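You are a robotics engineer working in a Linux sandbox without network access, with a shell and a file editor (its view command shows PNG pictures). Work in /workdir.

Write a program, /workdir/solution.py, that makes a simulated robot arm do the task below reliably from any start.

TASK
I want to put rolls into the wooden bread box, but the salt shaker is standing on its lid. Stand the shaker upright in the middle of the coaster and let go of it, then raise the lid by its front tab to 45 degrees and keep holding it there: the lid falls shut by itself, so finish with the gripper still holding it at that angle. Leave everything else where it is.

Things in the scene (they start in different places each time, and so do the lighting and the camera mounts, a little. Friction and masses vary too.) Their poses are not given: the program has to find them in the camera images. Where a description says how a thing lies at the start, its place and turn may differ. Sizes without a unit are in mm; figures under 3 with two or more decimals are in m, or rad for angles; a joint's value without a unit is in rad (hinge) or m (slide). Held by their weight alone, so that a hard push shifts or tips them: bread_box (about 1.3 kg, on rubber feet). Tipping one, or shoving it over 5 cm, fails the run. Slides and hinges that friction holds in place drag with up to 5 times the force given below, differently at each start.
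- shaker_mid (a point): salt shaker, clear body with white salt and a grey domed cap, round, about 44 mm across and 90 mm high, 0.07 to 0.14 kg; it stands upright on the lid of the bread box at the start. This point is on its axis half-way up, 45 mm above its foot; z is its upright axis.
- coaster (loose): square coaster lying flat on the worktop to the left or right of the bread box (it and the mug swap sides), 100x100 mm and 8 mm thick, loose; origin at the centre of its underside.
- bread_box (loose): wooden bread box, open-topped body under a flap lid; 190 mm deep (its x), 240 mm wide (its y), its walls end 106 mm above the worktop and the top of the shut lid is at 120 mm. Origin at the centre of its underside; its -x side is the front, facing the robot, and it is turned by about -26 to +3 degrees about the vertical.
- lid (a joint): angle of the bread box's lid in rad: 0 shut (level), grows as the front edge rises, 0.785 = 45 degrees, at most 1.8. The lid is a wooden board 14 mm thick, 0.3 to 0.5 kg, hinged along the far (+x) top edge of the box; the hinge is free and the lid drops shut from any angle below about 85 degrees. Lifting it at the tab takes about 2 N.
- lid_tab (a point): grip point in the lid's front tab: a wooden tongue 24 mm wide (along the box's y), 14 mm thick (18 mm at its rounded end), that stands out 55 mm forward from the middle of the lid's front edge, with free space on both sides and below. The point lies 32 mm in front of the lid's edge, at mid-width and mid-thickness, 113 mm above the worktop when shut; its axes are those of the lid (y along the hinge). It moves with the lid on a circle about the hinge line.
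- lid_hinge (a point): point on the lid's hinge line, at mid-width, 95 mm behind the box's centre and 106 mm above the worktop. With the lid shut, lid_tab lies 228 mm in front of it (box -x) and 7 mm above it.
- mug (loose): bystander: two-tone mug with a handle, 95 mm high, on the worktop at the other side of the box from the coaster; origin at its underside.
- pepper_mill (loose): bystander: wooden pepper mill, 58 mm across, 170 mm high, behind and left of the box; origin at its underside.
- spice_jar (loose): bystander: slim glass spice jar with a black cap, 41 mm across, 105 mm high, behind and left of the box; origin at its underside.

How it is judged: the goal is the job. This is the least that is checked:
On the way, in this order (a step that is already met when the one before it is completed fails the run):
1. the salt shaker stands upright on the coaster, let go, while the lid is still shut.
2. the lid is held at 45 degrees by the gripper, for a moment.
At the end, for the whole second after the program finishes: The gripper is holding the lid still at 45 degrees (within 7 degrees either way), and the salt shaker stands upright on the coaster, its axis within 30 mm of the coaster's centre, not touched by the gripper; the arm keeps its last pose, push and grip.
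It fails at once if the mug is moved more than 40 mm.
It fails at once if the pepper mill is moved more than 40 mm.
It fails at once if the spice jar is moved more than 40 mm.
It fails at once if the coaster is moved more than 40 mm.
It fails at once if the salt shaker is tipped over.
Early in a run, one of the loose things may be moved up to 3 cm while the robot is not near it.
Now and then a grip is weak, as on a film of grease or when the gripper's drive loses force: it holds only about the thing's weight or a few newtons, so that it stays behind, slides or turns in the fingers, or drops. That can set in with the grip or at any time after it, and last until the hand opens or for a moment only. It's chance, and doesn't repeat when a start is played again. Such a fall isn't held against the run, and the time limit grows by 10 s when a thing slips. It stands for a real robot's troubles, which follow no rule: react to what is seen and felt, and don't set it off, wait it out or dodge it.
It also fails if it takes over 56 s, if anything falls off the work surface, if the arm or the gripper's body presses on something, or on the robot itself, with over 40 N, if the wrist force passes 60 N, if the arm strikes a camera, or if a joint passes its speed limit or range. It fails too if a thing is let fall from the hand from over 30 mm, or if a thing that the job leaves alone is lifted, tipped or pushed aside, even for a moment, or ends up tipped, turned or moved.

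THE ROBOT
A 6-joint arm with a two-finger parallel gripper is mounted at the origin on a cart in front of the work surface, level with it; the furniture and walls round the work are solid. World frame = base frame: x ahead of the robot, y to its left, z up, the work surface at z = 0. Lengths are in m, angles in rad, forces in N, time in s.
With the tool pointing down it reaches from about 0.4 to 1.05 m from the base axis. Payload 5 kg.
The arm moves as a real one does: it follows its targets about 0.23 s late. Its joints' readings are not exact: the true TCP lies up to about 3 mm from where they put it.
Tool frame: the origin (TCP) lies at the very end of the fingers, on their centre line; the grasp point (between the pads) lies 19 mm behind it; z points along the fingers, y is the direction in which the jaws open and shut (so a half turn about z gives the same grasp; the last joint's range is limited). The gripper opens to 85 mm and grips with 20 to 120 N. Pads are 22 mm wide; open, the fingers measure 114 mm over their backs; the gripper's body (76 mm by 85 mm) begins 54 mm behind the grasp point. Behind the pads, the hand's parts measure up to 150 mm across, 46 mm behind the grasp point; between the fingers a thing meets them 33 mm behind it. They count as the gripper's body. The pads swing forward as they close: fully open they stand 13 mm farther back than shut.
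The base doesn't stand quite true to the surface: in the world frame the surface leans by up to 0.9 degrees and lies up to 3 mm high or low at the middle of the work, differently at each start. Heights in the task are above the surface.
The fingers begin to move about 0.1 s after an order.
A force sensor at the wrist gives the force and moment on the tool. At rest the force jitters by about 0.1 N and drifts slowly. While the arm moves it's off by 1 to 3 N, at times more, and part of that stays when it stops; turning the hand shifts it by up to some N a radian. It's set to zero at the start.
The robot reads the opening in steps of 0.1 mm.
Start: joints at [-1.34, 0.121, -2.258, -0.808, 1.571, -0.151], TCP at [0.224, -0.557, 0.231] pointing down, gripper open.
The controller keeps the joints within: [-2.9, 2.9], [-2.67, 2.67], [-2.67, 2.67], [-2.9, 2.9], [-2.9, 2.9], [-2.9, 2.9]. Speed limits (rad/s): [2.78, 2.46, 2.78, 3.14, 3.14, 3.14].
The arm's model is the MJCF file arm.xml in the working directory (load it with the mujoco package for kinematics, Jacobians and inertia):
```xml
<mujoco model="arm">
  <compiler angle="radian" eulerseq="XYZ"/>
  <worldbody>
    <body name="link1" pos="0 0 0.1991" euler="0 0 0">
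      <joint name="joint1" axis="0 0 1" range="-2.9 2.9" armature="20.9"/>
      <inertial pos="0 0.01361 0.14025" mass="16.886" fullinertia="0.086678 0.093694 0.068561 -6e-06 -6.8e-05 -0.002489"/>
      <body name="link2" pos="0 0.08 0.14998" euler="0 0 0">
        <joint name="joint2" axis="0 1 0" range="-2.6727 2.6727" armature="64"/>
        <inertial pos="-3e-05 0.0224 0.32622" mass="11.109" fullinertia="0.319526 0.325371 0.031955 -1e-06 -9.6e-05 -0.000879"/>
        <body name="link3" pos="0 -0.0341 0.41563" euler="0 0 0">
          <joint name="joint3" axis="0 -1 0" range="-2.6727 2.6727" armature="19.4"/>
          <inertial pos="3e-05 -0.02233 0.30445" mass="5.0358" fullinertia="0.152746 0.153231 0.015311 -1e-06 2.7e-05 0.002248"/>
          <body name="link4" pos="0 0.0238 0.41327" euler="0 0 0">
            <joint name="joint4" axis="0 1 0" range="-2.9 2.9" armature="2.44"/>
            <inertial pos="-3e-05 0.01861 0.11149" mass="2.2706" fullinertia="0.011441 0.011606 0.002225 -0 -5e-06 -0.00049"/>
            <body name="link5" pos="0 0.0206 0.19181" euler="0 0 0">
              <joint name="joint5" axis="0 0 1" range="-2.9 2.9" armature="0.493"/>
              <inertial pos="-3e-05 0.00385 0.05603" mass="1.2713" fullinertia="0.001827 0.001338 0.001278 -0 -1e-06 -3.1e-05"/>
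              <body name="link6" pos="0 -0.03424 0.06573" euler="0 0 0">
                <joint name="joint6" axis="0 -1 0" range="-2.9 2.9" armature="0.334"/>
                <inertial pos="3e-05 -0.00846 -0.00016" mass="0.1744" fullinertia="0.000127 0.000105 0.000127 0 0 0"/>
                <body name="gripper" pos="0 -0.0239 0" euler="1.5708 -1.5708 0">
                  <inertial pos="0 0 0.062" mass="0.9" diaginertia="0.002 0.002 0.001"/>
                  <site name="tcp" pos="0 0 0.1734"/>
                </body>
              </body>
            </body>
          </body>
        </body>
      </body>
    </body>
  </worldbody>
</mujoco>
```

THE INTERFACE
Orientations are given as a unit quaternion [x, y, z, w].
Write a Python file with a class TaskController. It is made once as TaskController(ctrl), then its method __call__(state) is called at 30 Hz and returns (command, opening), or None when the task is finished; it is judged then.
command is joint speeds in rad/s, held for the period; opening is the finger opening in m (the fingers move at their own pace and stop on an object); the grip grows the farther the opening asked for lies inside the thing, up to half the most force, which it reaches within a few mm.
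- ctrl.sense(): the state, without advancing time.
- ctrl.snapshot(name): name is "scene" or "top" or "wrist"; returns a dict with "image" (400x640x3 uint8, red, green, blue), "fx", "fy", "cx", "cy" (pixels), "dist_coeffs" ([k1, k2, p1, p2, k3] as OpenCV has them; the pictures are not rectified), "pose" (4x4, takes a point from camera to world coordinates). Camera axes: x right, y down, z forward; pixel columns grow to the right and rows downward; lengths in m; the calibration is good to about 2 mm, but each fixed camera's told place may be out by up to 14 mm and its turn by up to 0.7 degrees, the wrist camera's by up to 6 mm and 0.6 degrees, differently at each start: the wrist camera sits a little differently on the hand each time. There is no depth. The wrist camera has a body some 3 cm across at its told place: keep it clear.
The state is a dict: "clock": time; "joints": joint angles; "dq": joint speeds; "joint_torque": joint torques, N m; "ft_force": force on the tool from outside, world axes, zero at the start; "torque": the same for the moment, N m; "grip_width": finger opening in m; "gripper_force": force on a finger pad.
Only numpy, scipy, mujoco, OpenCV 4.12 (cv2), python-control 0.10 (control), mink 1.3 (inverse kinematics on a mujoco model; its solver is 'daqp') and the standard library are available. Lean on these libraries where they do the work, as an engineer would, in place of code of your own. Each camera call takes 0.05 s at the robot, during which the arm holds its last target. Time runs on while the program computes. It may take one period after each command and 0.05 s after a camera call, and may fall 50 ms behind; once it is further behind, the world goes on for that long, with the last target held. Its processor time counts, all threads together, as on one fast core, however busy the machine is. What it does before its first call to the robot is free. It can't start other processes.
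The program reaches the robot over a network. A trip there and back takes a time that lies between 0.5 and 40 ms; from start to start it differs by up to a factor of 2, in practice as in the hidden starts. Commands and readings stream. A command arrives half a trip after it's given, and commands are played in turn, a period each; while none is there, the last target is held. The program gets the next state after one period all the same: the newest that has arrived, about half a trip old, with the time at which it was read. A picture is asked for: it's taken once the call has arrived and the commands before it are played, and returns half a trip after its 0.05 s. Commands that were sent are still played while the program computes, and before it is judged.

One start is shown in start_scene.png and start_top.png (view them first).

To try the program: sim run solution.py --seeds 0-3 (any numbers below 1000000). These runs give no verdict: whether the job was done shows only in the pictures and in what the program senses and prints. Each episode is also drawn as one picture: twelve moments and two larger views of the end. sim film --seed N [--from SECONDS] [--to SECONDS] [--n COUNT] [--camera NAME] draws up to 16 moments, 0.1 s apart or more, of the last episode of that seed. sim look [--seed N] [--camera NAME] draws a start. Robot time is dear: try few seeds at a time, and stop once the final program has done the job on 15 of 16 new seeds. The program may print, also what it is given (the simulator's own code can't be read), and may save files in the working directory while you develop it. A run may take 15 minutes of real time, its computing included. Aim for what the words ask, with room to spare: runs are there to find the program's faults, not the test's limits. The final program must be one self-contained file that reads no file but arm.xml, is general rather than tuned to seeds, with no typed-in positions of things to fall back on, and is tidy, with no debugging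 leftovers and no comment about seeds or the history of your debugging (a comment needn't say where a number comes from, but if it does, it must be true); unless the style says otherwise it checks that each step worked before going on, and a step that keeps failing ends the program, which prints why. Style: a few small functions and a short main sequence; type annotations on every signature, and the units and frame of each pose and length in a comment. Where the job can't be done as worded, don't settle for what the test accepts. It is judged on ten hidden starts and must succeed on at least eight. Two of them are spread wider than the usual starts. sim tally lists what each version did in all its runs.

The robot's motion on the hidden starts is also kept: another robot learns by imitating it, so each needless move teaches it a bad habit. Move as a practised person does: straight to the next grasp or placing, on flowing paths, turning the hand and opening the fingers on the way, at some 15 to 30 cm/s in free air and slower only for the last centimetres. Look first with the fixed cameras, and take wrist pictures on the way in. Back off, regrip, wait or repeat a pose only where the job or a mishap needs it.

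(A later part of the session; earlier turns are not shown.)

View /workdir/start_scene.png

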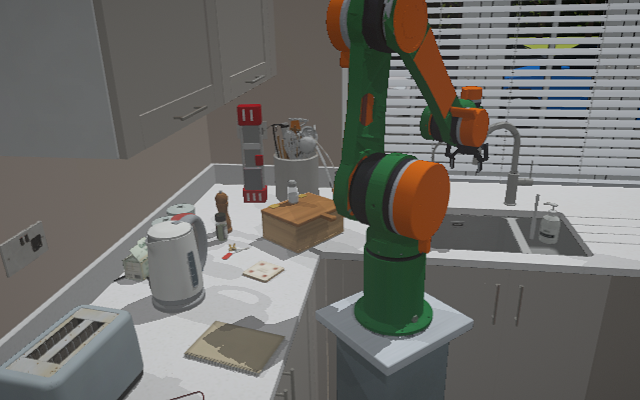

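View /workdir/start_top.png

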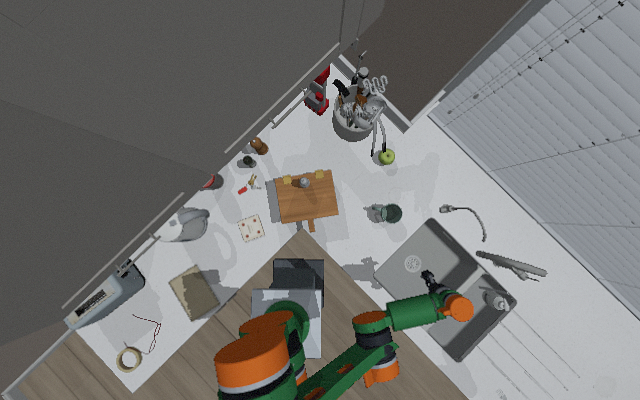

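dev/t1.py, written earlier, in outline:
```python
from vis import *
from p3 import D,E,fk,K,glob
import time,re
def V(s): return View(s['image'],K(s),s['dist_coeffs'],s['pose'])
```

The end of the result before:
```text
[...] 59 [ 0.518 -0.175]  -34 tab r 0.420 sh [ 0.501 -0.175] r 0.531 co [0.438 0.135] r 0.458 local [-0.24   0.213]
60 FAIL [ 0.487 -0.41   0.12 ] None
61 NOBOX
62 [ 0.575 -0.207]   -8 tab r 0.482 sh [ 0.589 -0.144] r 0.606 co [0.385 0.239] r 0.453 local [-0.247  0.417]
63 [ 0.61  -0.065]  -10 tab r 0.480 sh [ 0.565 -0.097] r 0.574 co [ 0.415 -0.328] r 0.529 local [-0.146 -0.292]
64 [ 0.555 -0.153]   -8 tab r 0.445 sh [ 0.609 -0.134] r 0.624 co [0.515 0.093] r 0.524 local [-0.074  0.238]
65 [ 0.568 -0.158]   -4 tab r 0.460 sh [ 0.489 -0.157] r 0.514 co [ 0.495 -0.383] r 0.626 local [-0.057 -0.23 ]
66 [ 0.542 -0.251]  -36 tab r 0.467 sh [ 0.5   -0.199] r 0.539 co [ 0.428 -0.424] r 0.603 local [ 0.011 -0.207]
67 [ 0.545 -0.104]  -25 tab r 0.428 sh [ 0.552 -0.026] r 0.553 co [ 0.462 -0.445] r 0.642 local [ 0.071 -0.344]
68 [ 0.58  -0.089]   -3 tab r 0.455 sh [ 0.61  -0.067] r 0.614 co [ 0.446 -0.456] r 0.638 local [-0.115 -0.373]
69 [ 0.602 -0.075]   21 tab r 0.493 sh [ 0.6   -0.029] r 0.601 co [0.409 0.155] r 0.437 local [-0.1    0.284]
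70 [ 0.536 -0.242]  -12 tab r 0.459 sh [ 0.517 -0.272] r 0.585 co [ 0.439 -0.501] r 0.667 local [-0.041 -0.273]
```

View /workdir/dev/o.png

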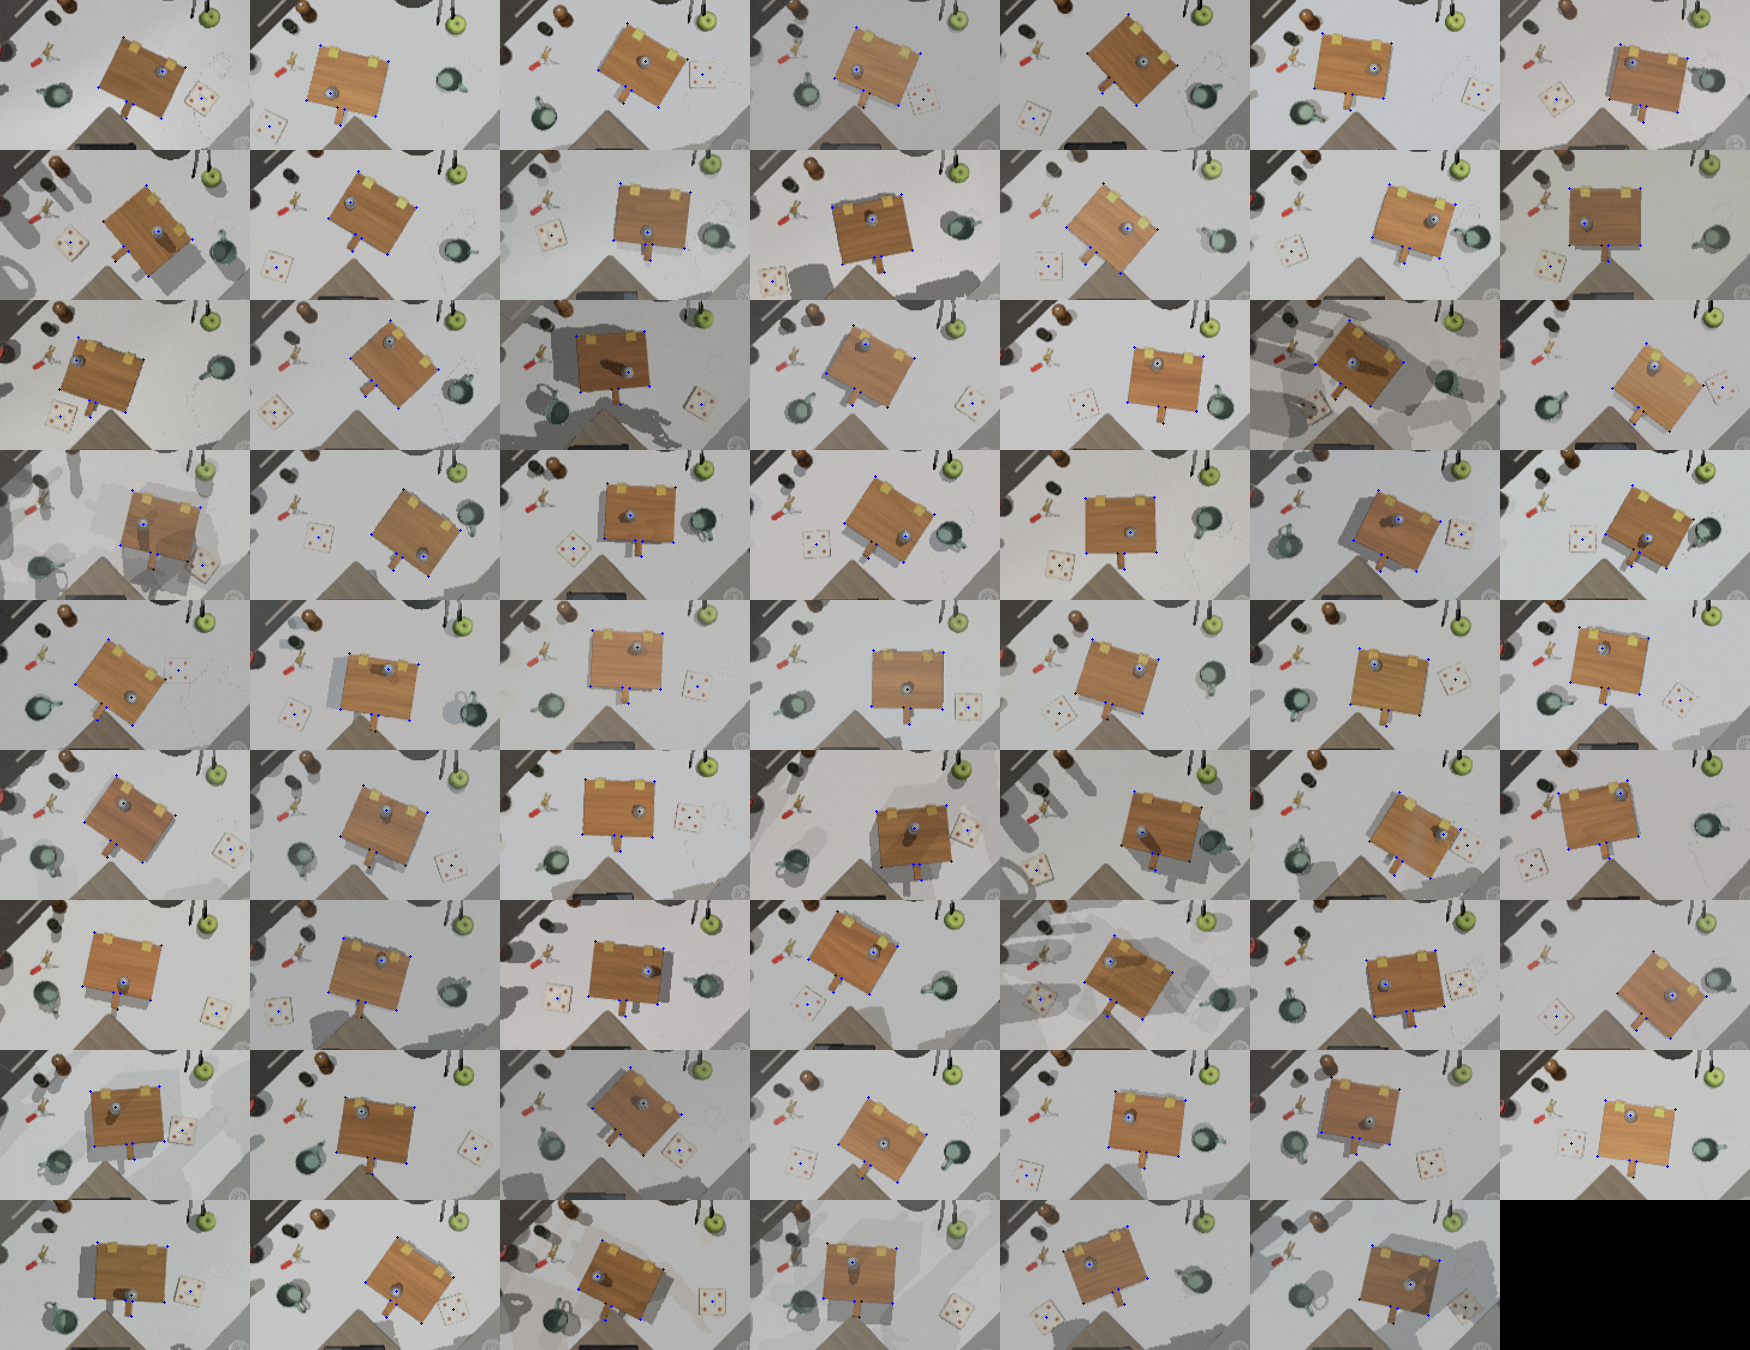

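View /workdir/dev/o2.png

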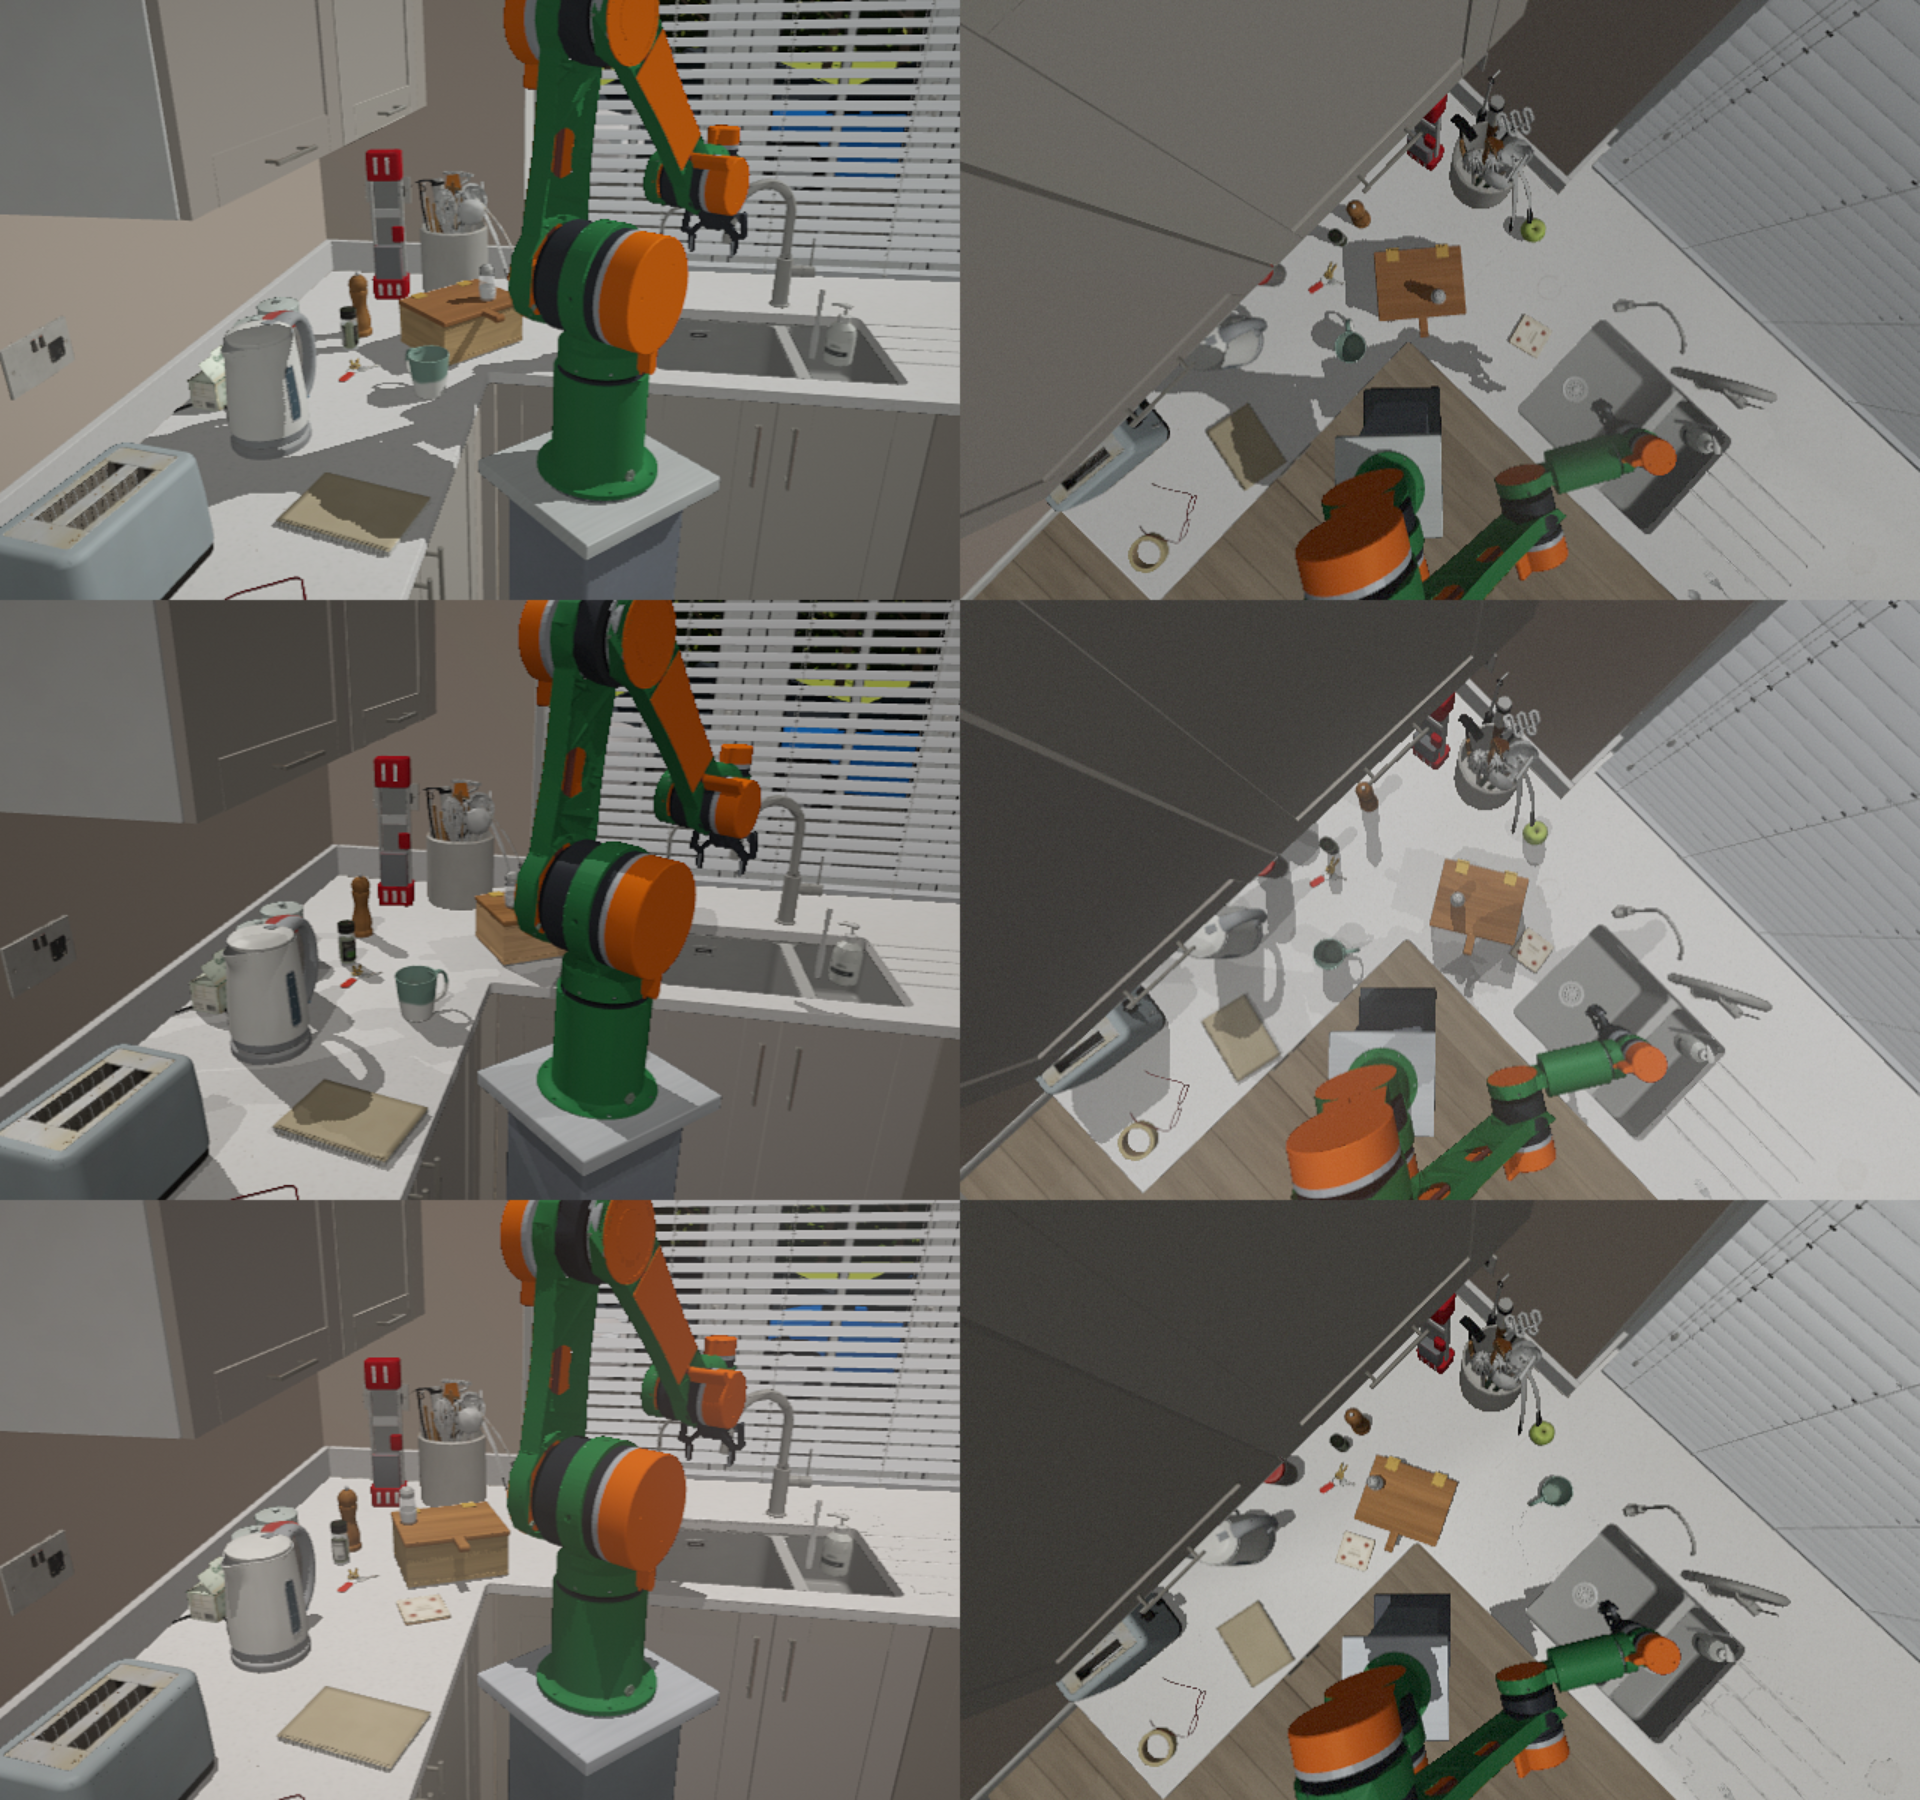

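```bash
cd /workdir/dev; python - <<'E'
from t1 import *
import pickle
for (sh,_),a,b in zip(E,([[192,220],[426,104]],[[196,223],[436,113]],[[192,239],[424,114]]),([[240,350],[490,113]],[[235,330],[490,90]],[[240,330],[490,92]])):
    S=V(sh[1]);T=V(sh[0])
    g=cv2.cvtColor(T.image,cv2.COLOR_RGB2GRAY).astype(float)
    r=S.rays(np.array(a)/1.5);n=np.cross(*r);o=S.pose[:3,3]
    print('horizontal dir',np.cross(n,[0,0,1])/np.linalg.norm(n[:2]))
    for z in (.5,.52,.54,.56): print(z,S.on_plane(np.array(a)/1.5,z)[:,:2].ravel(),S.on_plane(np.array(a)/1.5,z)[:,:2].sum(1))
T={s:View(*v) for s,v in pickle.load(open('tops.pkl','rb')).items()}
ims=[]
for s in (9,38,41,55,60,61):
    im,_=T[s].plan(frame(np.array([.55,-.15,.12])),100,.004)
    ims.append(np.vstack([im,np.dstack([tint(im,2)*700]*3).clip(0,255),np.dstack([tint(im,1)*1500]*3).clip(0,255)]));print(s,guess_box(T[s]) is None)
cv2.imwrite('o.png',cv2.resize(np.hstack(ims).astype(np.uint8)[:,:,::-1],None,fx=1.6,fy=1.6))
v=V(E[1][0][0]);im=cv2.resize(v.image[:330,40:380],None,fx=4,fy=4,interpolation=cv2.INTER_CUBIC)
for z,c in ((.5,(255,0,0)),(.54,(0,255,0))):
    S=V(E[1][0][1]);p=S.on_plane(np.array([[196,223],[436,113]])/1.5,z);q=(v.project(p)-[40,0]+.5)*4
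    cv2.line(im,tuple(q[0].astype(int)),tuple(q[1].astype(int)),c,1)
cv2.imwrite('o2.png',im[:,:,::-1])
E
```

View /workdir/dev/o.png

View /workdir/dev/o2.png

```text
horizontal dir [-0.734  0.679  0.   ]
0.5 [ 0.279  0.559  1.567 -0.632] [0.838 0.935]
0.52 [ 0.193  0.579  1.382 -0.52 ] [0.772 0.862]
0.54 [ 0.106  0.6    1.197 -0.409] [0.706 0.788]
0.56 [ 0.019  0.621  1.012 -0.297] [0.64  0.715]
horizontal dir [-0.688  0.726  0.   ]
0.5 [ 0.235  0.564  1.127 -0.376] [0.799 0.751]
0.52 [ 0.16   0.582  0.99  -0.293] [0.742 0.697]
0.54 [ 0.085  0.6    0.852 -0.209] [0.685 0.643]
0.56 [ 0.01   0.618  0.714 -0.125] [0.627 0.589]
horizontal dir [-0.705  0.709  0.   ]
0.5 [ 0.237  0.569  1.234 -0.432] [0.807 0.801]
0.52 [ 0.162  0.588  1.088 -0.344] [0.75  0.744]
0.54 [ 0.086  0.606  0.943 -0.255] [0.692 0.687]
0.56 [ 0.01   0.624  0.797 -0.167] [0.635 0.63 ]
9 False
38 False
41 True
55 False
60 False
61 False
```

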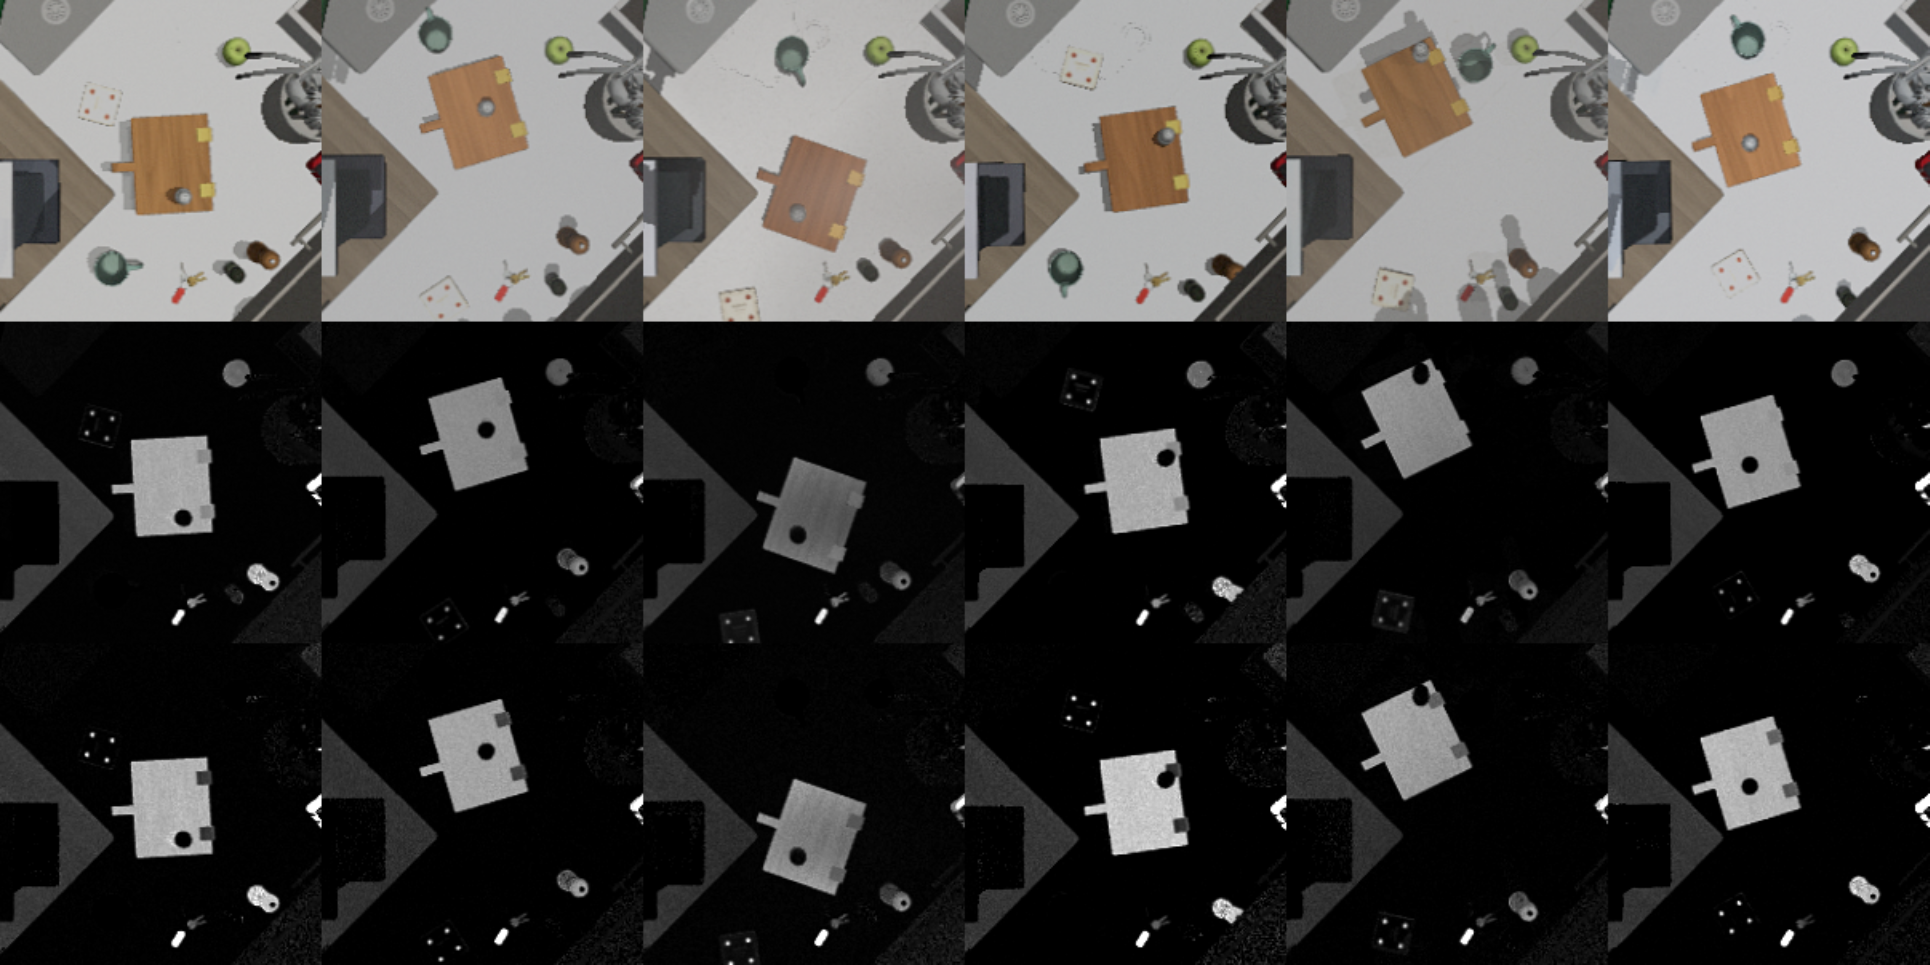

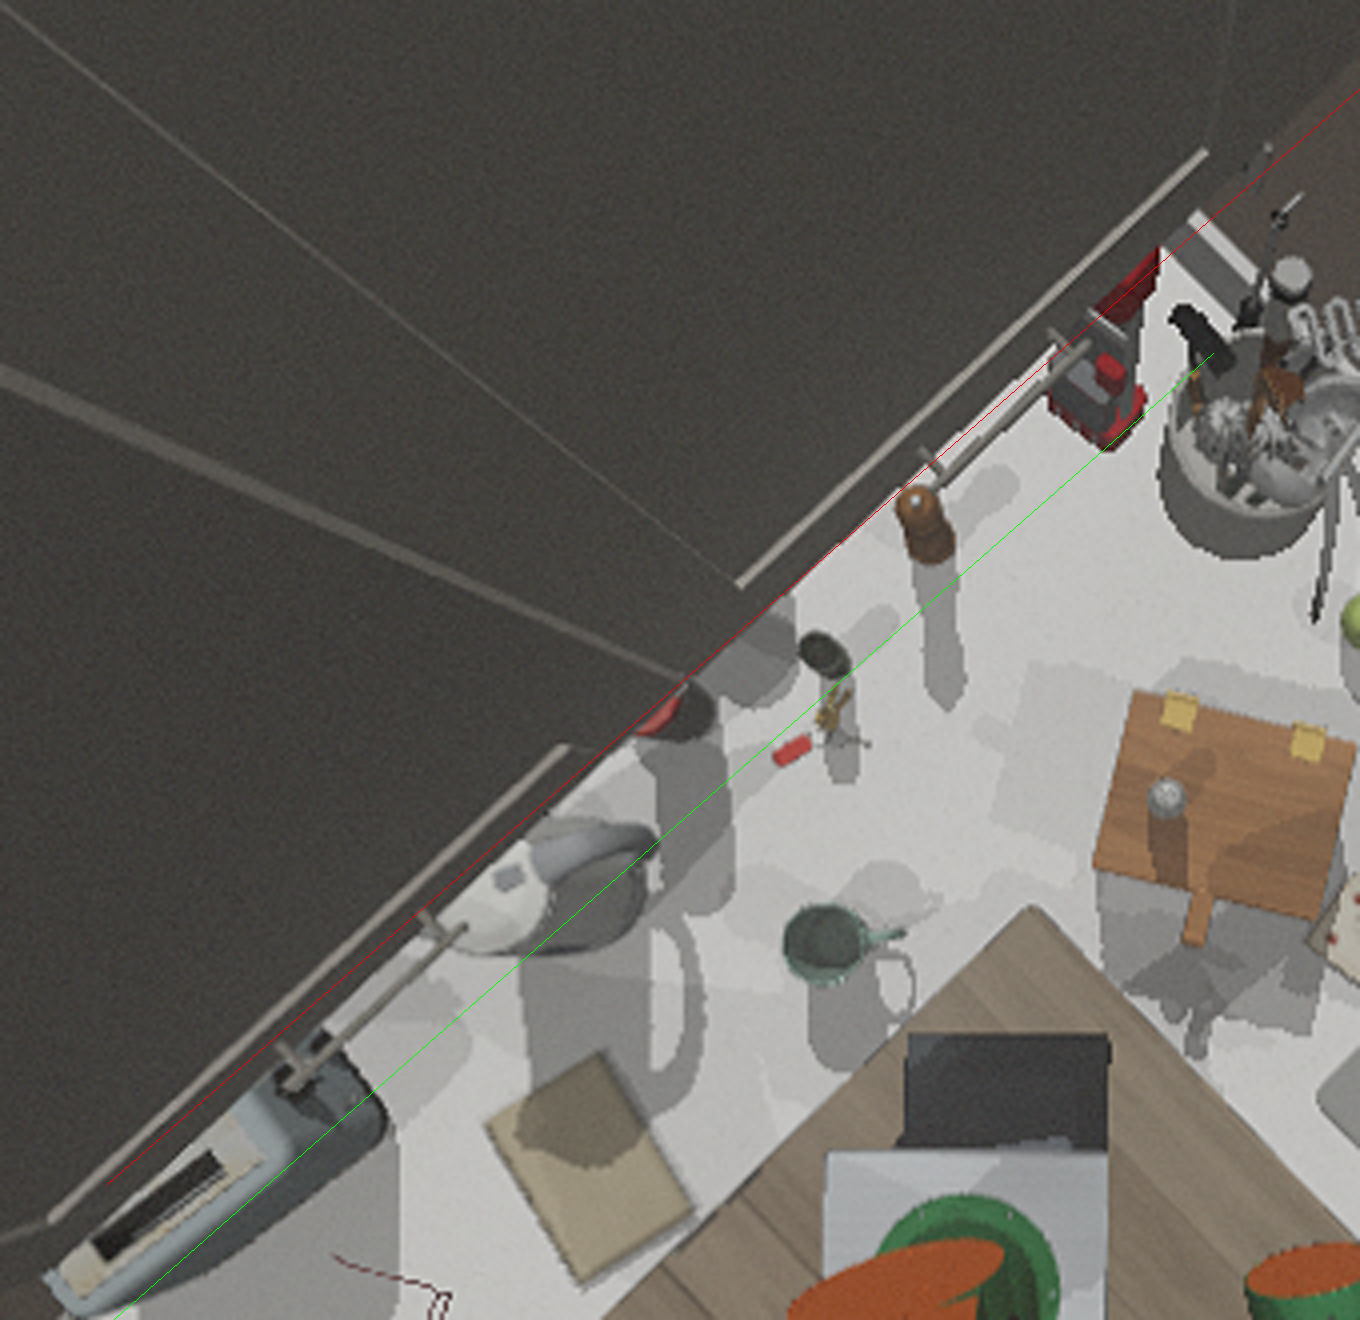

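```bash
cd /workdir/dev; cat > clear.py <<'E'
from t1 import *
import pickle
L=pickle.load(open('layouts.pkl','rb'))
def arm(p,yaw,tilt):
    z=-frame(p,yaw,tilt)[:3,2];W=p-.2315*z;q1=np.arctan2(W[1],W[0])-np.arcsin(.0903/np.hypot(*W[:2]));n=np.array([-np.sin(q1),np.cos(q1),0])
    a=np.cross(z,n);a/=np.linalg.norm(a);J=W-.2575*a;dd=np.hypot(J@[np.cos(q1),np.sin(q1),0],J[2]-.349)
    q3=np.arccos((dd**2-.41563**2-.41327**2)/(2*.41563*.41327))
    th=np.linspace(0,6.28,24)[:,None];b=np.cross(z,a)
    pts=[W-.068*z+.04*(np.cos(th)*a+np.sin(th)*b)]+[W+u*a+.043*(np.cos(th)*z+np.sin(th)*b) for u in np.linspace(-.25,.04,20)]+[J+s*n+.055*(np.cos(th)*a+np.sin(th)*np.cross(n,a)) for s in(-.04,.03)]
    return np.vstack(pts),q3
def cab(P):
    dx=(.775-P[:,0]-P[:,1])/1.414;dz=.5-P[:,2];d=np.where((dx>0)&(dz>0),np.hypot(dx,dz),np.maximum(dx,dz))
    h=np.linspace([.735,0,.555],[.835,-.1,.555],10);return min(d.min(),np.linalg.norm(P[:,None]-h,axis=2).min()-.006)
need=lambda p,yaw:np.arcsin(max(0,.472-np.hypot(*p[:2]))/.28/np.cos(yaw-np.arctan2(p[1],p[0])))
if __name__=='__main__':
  R=[]
  for s,(b,sh,c) in L.items():
    tab=apply(b,TAB);y=yaw_of(b);t0=need(tab,y);H=apply(b,HINGE);r=[]
    for tend in (t0+.785,t0+.4,.2):
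        end=apply(frame(H,y,.785),TAB-HINGE);zz=-frame(end,y,tend)[:3,2];r.append(cab(arm(end+.012*zz,y,tend)[0]))
    tc=need(c,np.arctan2(c[1],c[0]));a=np.arctan2(sh[1],sh[0])
    r+=[cab(arm(np.r_[sh[:2],.235],a,tc)[0]),cab(arm(np.r_[c[:2],.195],np.arctan2(c[1],c[0]),tc)[0]),arm(tab-[0,0,.012],y,t0)[1],arm(np.r_[c[:2],.11],np.arctan2(c[1],c[0]),tc)[1]]
    R.append([s,np.degrees(t0),np.degrees(tc),*r])
  R=np.array(R);print('seed t0 tc rigid half const pick carry q3 q3');print(R[np.argsort(R[:,3])][:10]);print(R[np.argsort(R[:,6])][:5]);print(R.min(0),R.max(0))
  v=V(E[1][0][0]);S=V(E[1][0][1])
  for z in(.1,.15,.2,.24):print(z,v.on_plane(np.array([[204,211],[200,230]]),z).ravel(),S.on_plane(np.array([[318,345]])/1.5,z).ravel())
E
python clear.py
```

```text
seed t0 tc rigid half const pick carry q3 q3
[[47.     2.541  0.     0.028  0.059  0.108  0.092  0.048  2.644  2.626]
 [69.     0.     7.115  0.039  0.068  0.112  0.063  0.077  2.584  2.647]
 [63.     0.     0.     0.055  0.066  0.1    0.151  0.416  2.617  2.494]
 [ 8.     1.264  0.     0.061  0.072  0.111  0.163  0.478  2.642  2.006]
 [17.     5.779  9.693  0.063  0.075  0.131  0.078  0.074  2.649  2.646]
 [39.     0.883  0.     0.063  0.073  0.111  0.073  0.39   2.641  2.442]
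 [43.     0.     0.     0.073  0.091  0.124  0.186  0.34   2.605  2.089]
 [20.     0.     0.     0.076  0.101  0.137  0.201  0.476  2.605  2.222]
 [68.     3.49   0.     0.078  0.091  0.137  0.098  0.47   2.646  2.205]
 [ 4.     8.187  0.     0.084  0.083  0.137  0.123  0.041  2.648  2.624]]
[[18.     7.807  8.162  0.086  0.082  0.128  0.02   0.089  2.648  2.647]
 [69.     0.     7.115  0.039  0.068  0.112  0.063  0.077  2.584  2.647]
 [12.     0.     3.591  0.133  0.133  0.144  0.064  0.051  2.598  2.646]
 [39.     0.883  0.     0.063  0.073  0.111  0.073  0.39   2.641  2.442]
 [21.     0.     0.     0.121  0.123  0.137  0.077  0.477  2.582  2.032]]
[3.    0.    0.    0.028 0.059 0.094 0.02  0.03  2.529 2.006] [70.    11.358  9.839  0.316  0.312  0.316  0.364  0.495  2.649  2.647]
0.1 [0.478 0.317 0.1   0.399 0.33  0.1  ] [0.588 0.255 0.1  ]
0.15 [0.479 0.301 0.15  0.402 0.314 0.15 ] [0.484 0.296 0.15 ]
0.2 [0.48  0.285 0.2   0.406 0.297 0.2  ] [0.379 0.337 0.2  ]
0.24 [0.48  0.272 0.24  0.409 0.284 0.24 ] [0.296 0.37  0.24 ]
```

```bash
cd /workdir/dev; python - <<'E'
from t1 import *
v=V(E[2][0][0]);S=V(E[2][0][1]);W=V([s for s in E[2][0] if s['tag']=='co'][0])
def crop(v,x,y,w,h,k):
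    im=cv2.resize(v.image[y:y+h,x:x+w],None,fx=k,fy=k,interpolation=cv2.INTER_CUBIC)
    for i in range(0,w,10): cv2.putText(im,str(x+i),(i*k,12),0,.35,(255,0,0));cv2.line(im,(i*k+k//2,14),(i*k+k//2,22),(255,0,0))
    for i in range(10,h,10): cv2.putText(im,'- '+str(y+i),(0,i*k+k//2+3),0,.35,(255,0,0))
    return im
cv2.imwrite('o.png',np.hstack([crop(v,150,160,120,120,7),crop(S,130,195,120,120,7)])[:,:,::-1])
E
```

View /workdir/dev/o.png

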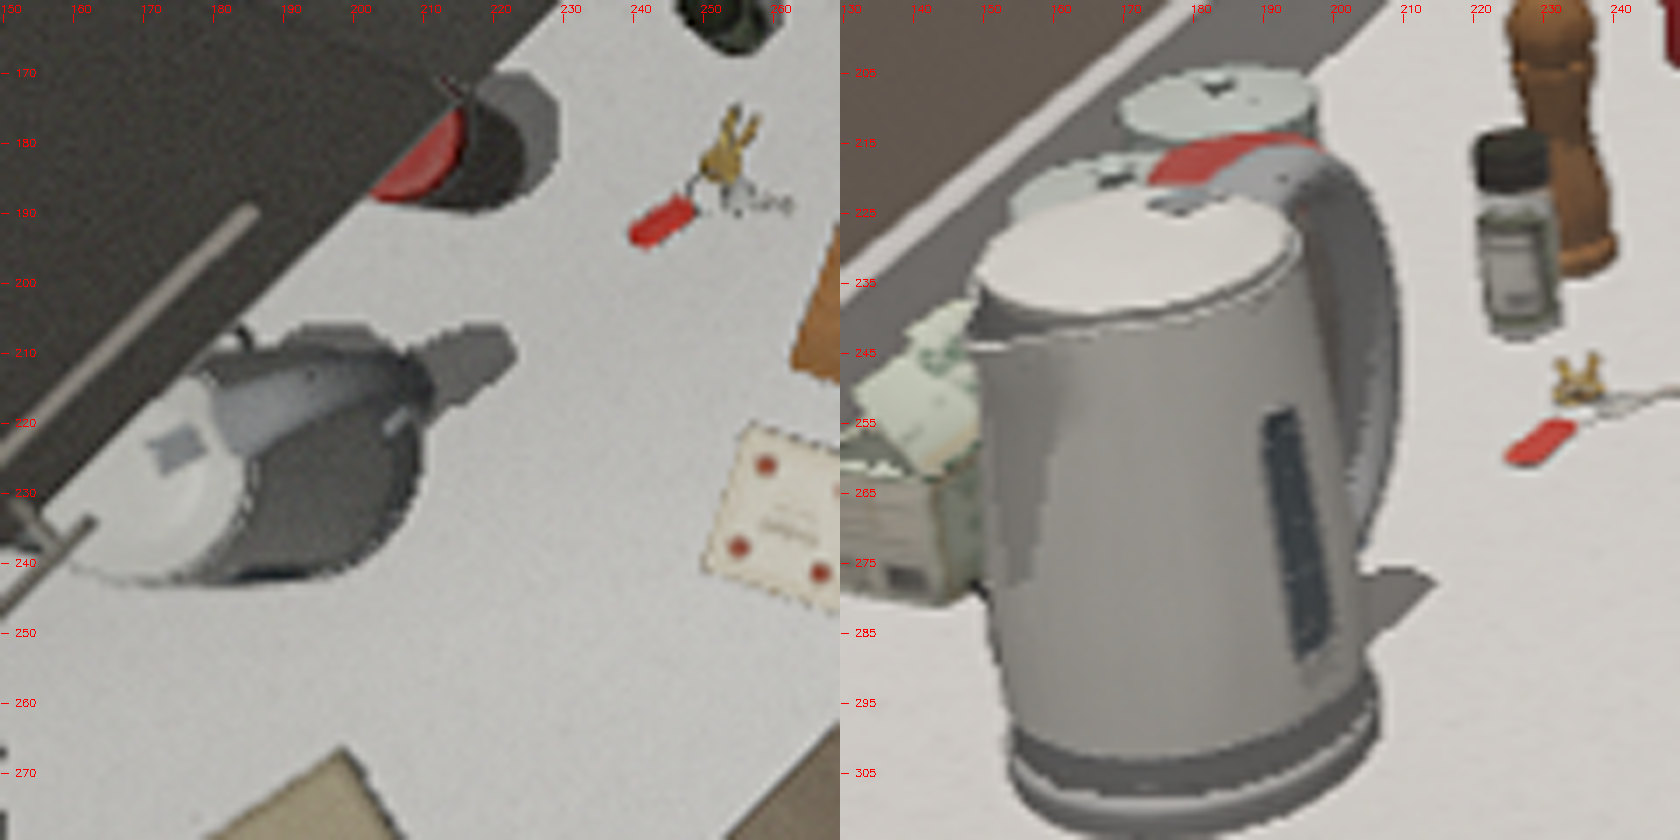

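```bash
cd /workdir/dev; python - <<'E'
from t1 import *
v=V(E[2][0][0]);S=V(E[2][0][1])
def tri(a,b):
    r1=v.rays(np.array(a))[0];r2=S.rays(np.array(b))[0];o1=v.pose[:3,3];o2=S.pose[:3,3]
    t=np.linalg.lstsq(np.c_[r1,-r2],o2-o1,rcond=None)[0];return o1+r1*t[0],o2+r2*t[1]
print('latch',tri([174.5,223.5],[178,223.5]),'dot',tri([194,213],[193,220]),'tag',tri([244,191],[230,258]))
print('base',v.on_plane(np.array([[209,226],[203,237],[193,242]]),.01))
for z in (.08,.12,.16,.2):print(z,v.on_plane(np.array([[211,215],[205,212]]),z).ravel(),S.project(v.on_plane(np.array([[211,215],[205,212]]),z)).ravel())
E
```

```text
latch (array([0.462, 0.424, 0.24 ]), array([0.456, 0.411, 0.234])) dot (array([0.502, 0.359, 0.218]), array([0.498, 0.351, 0.215])) tag (array([0.609, 0.219, 0.006]), array([0.599, 0.202, 0.   ]))
base [[0.45  0.375 0.01 ]
 [0.401 0.401 0.01 ]
 [0.379 0.446 0.01 ]]
0.08 [0.498 0.342 0.08  0.511 0.369 0.08 ] [200.844 259.736 191.009 260.651]
0.12 [0.497 0.328 0.12  0.51  0.353 0.12 ] [203.967 246.824 194.382 247.686]
0.16 [0.496 0.313 0.16  0.508 0.338 0.16 ] [207.122 233.785 197.788 234.595]
0.2 [0.495 0.299 0.2   0.507 0.323 0.2  ] [210.307 220.617 201.228 221.377]
```

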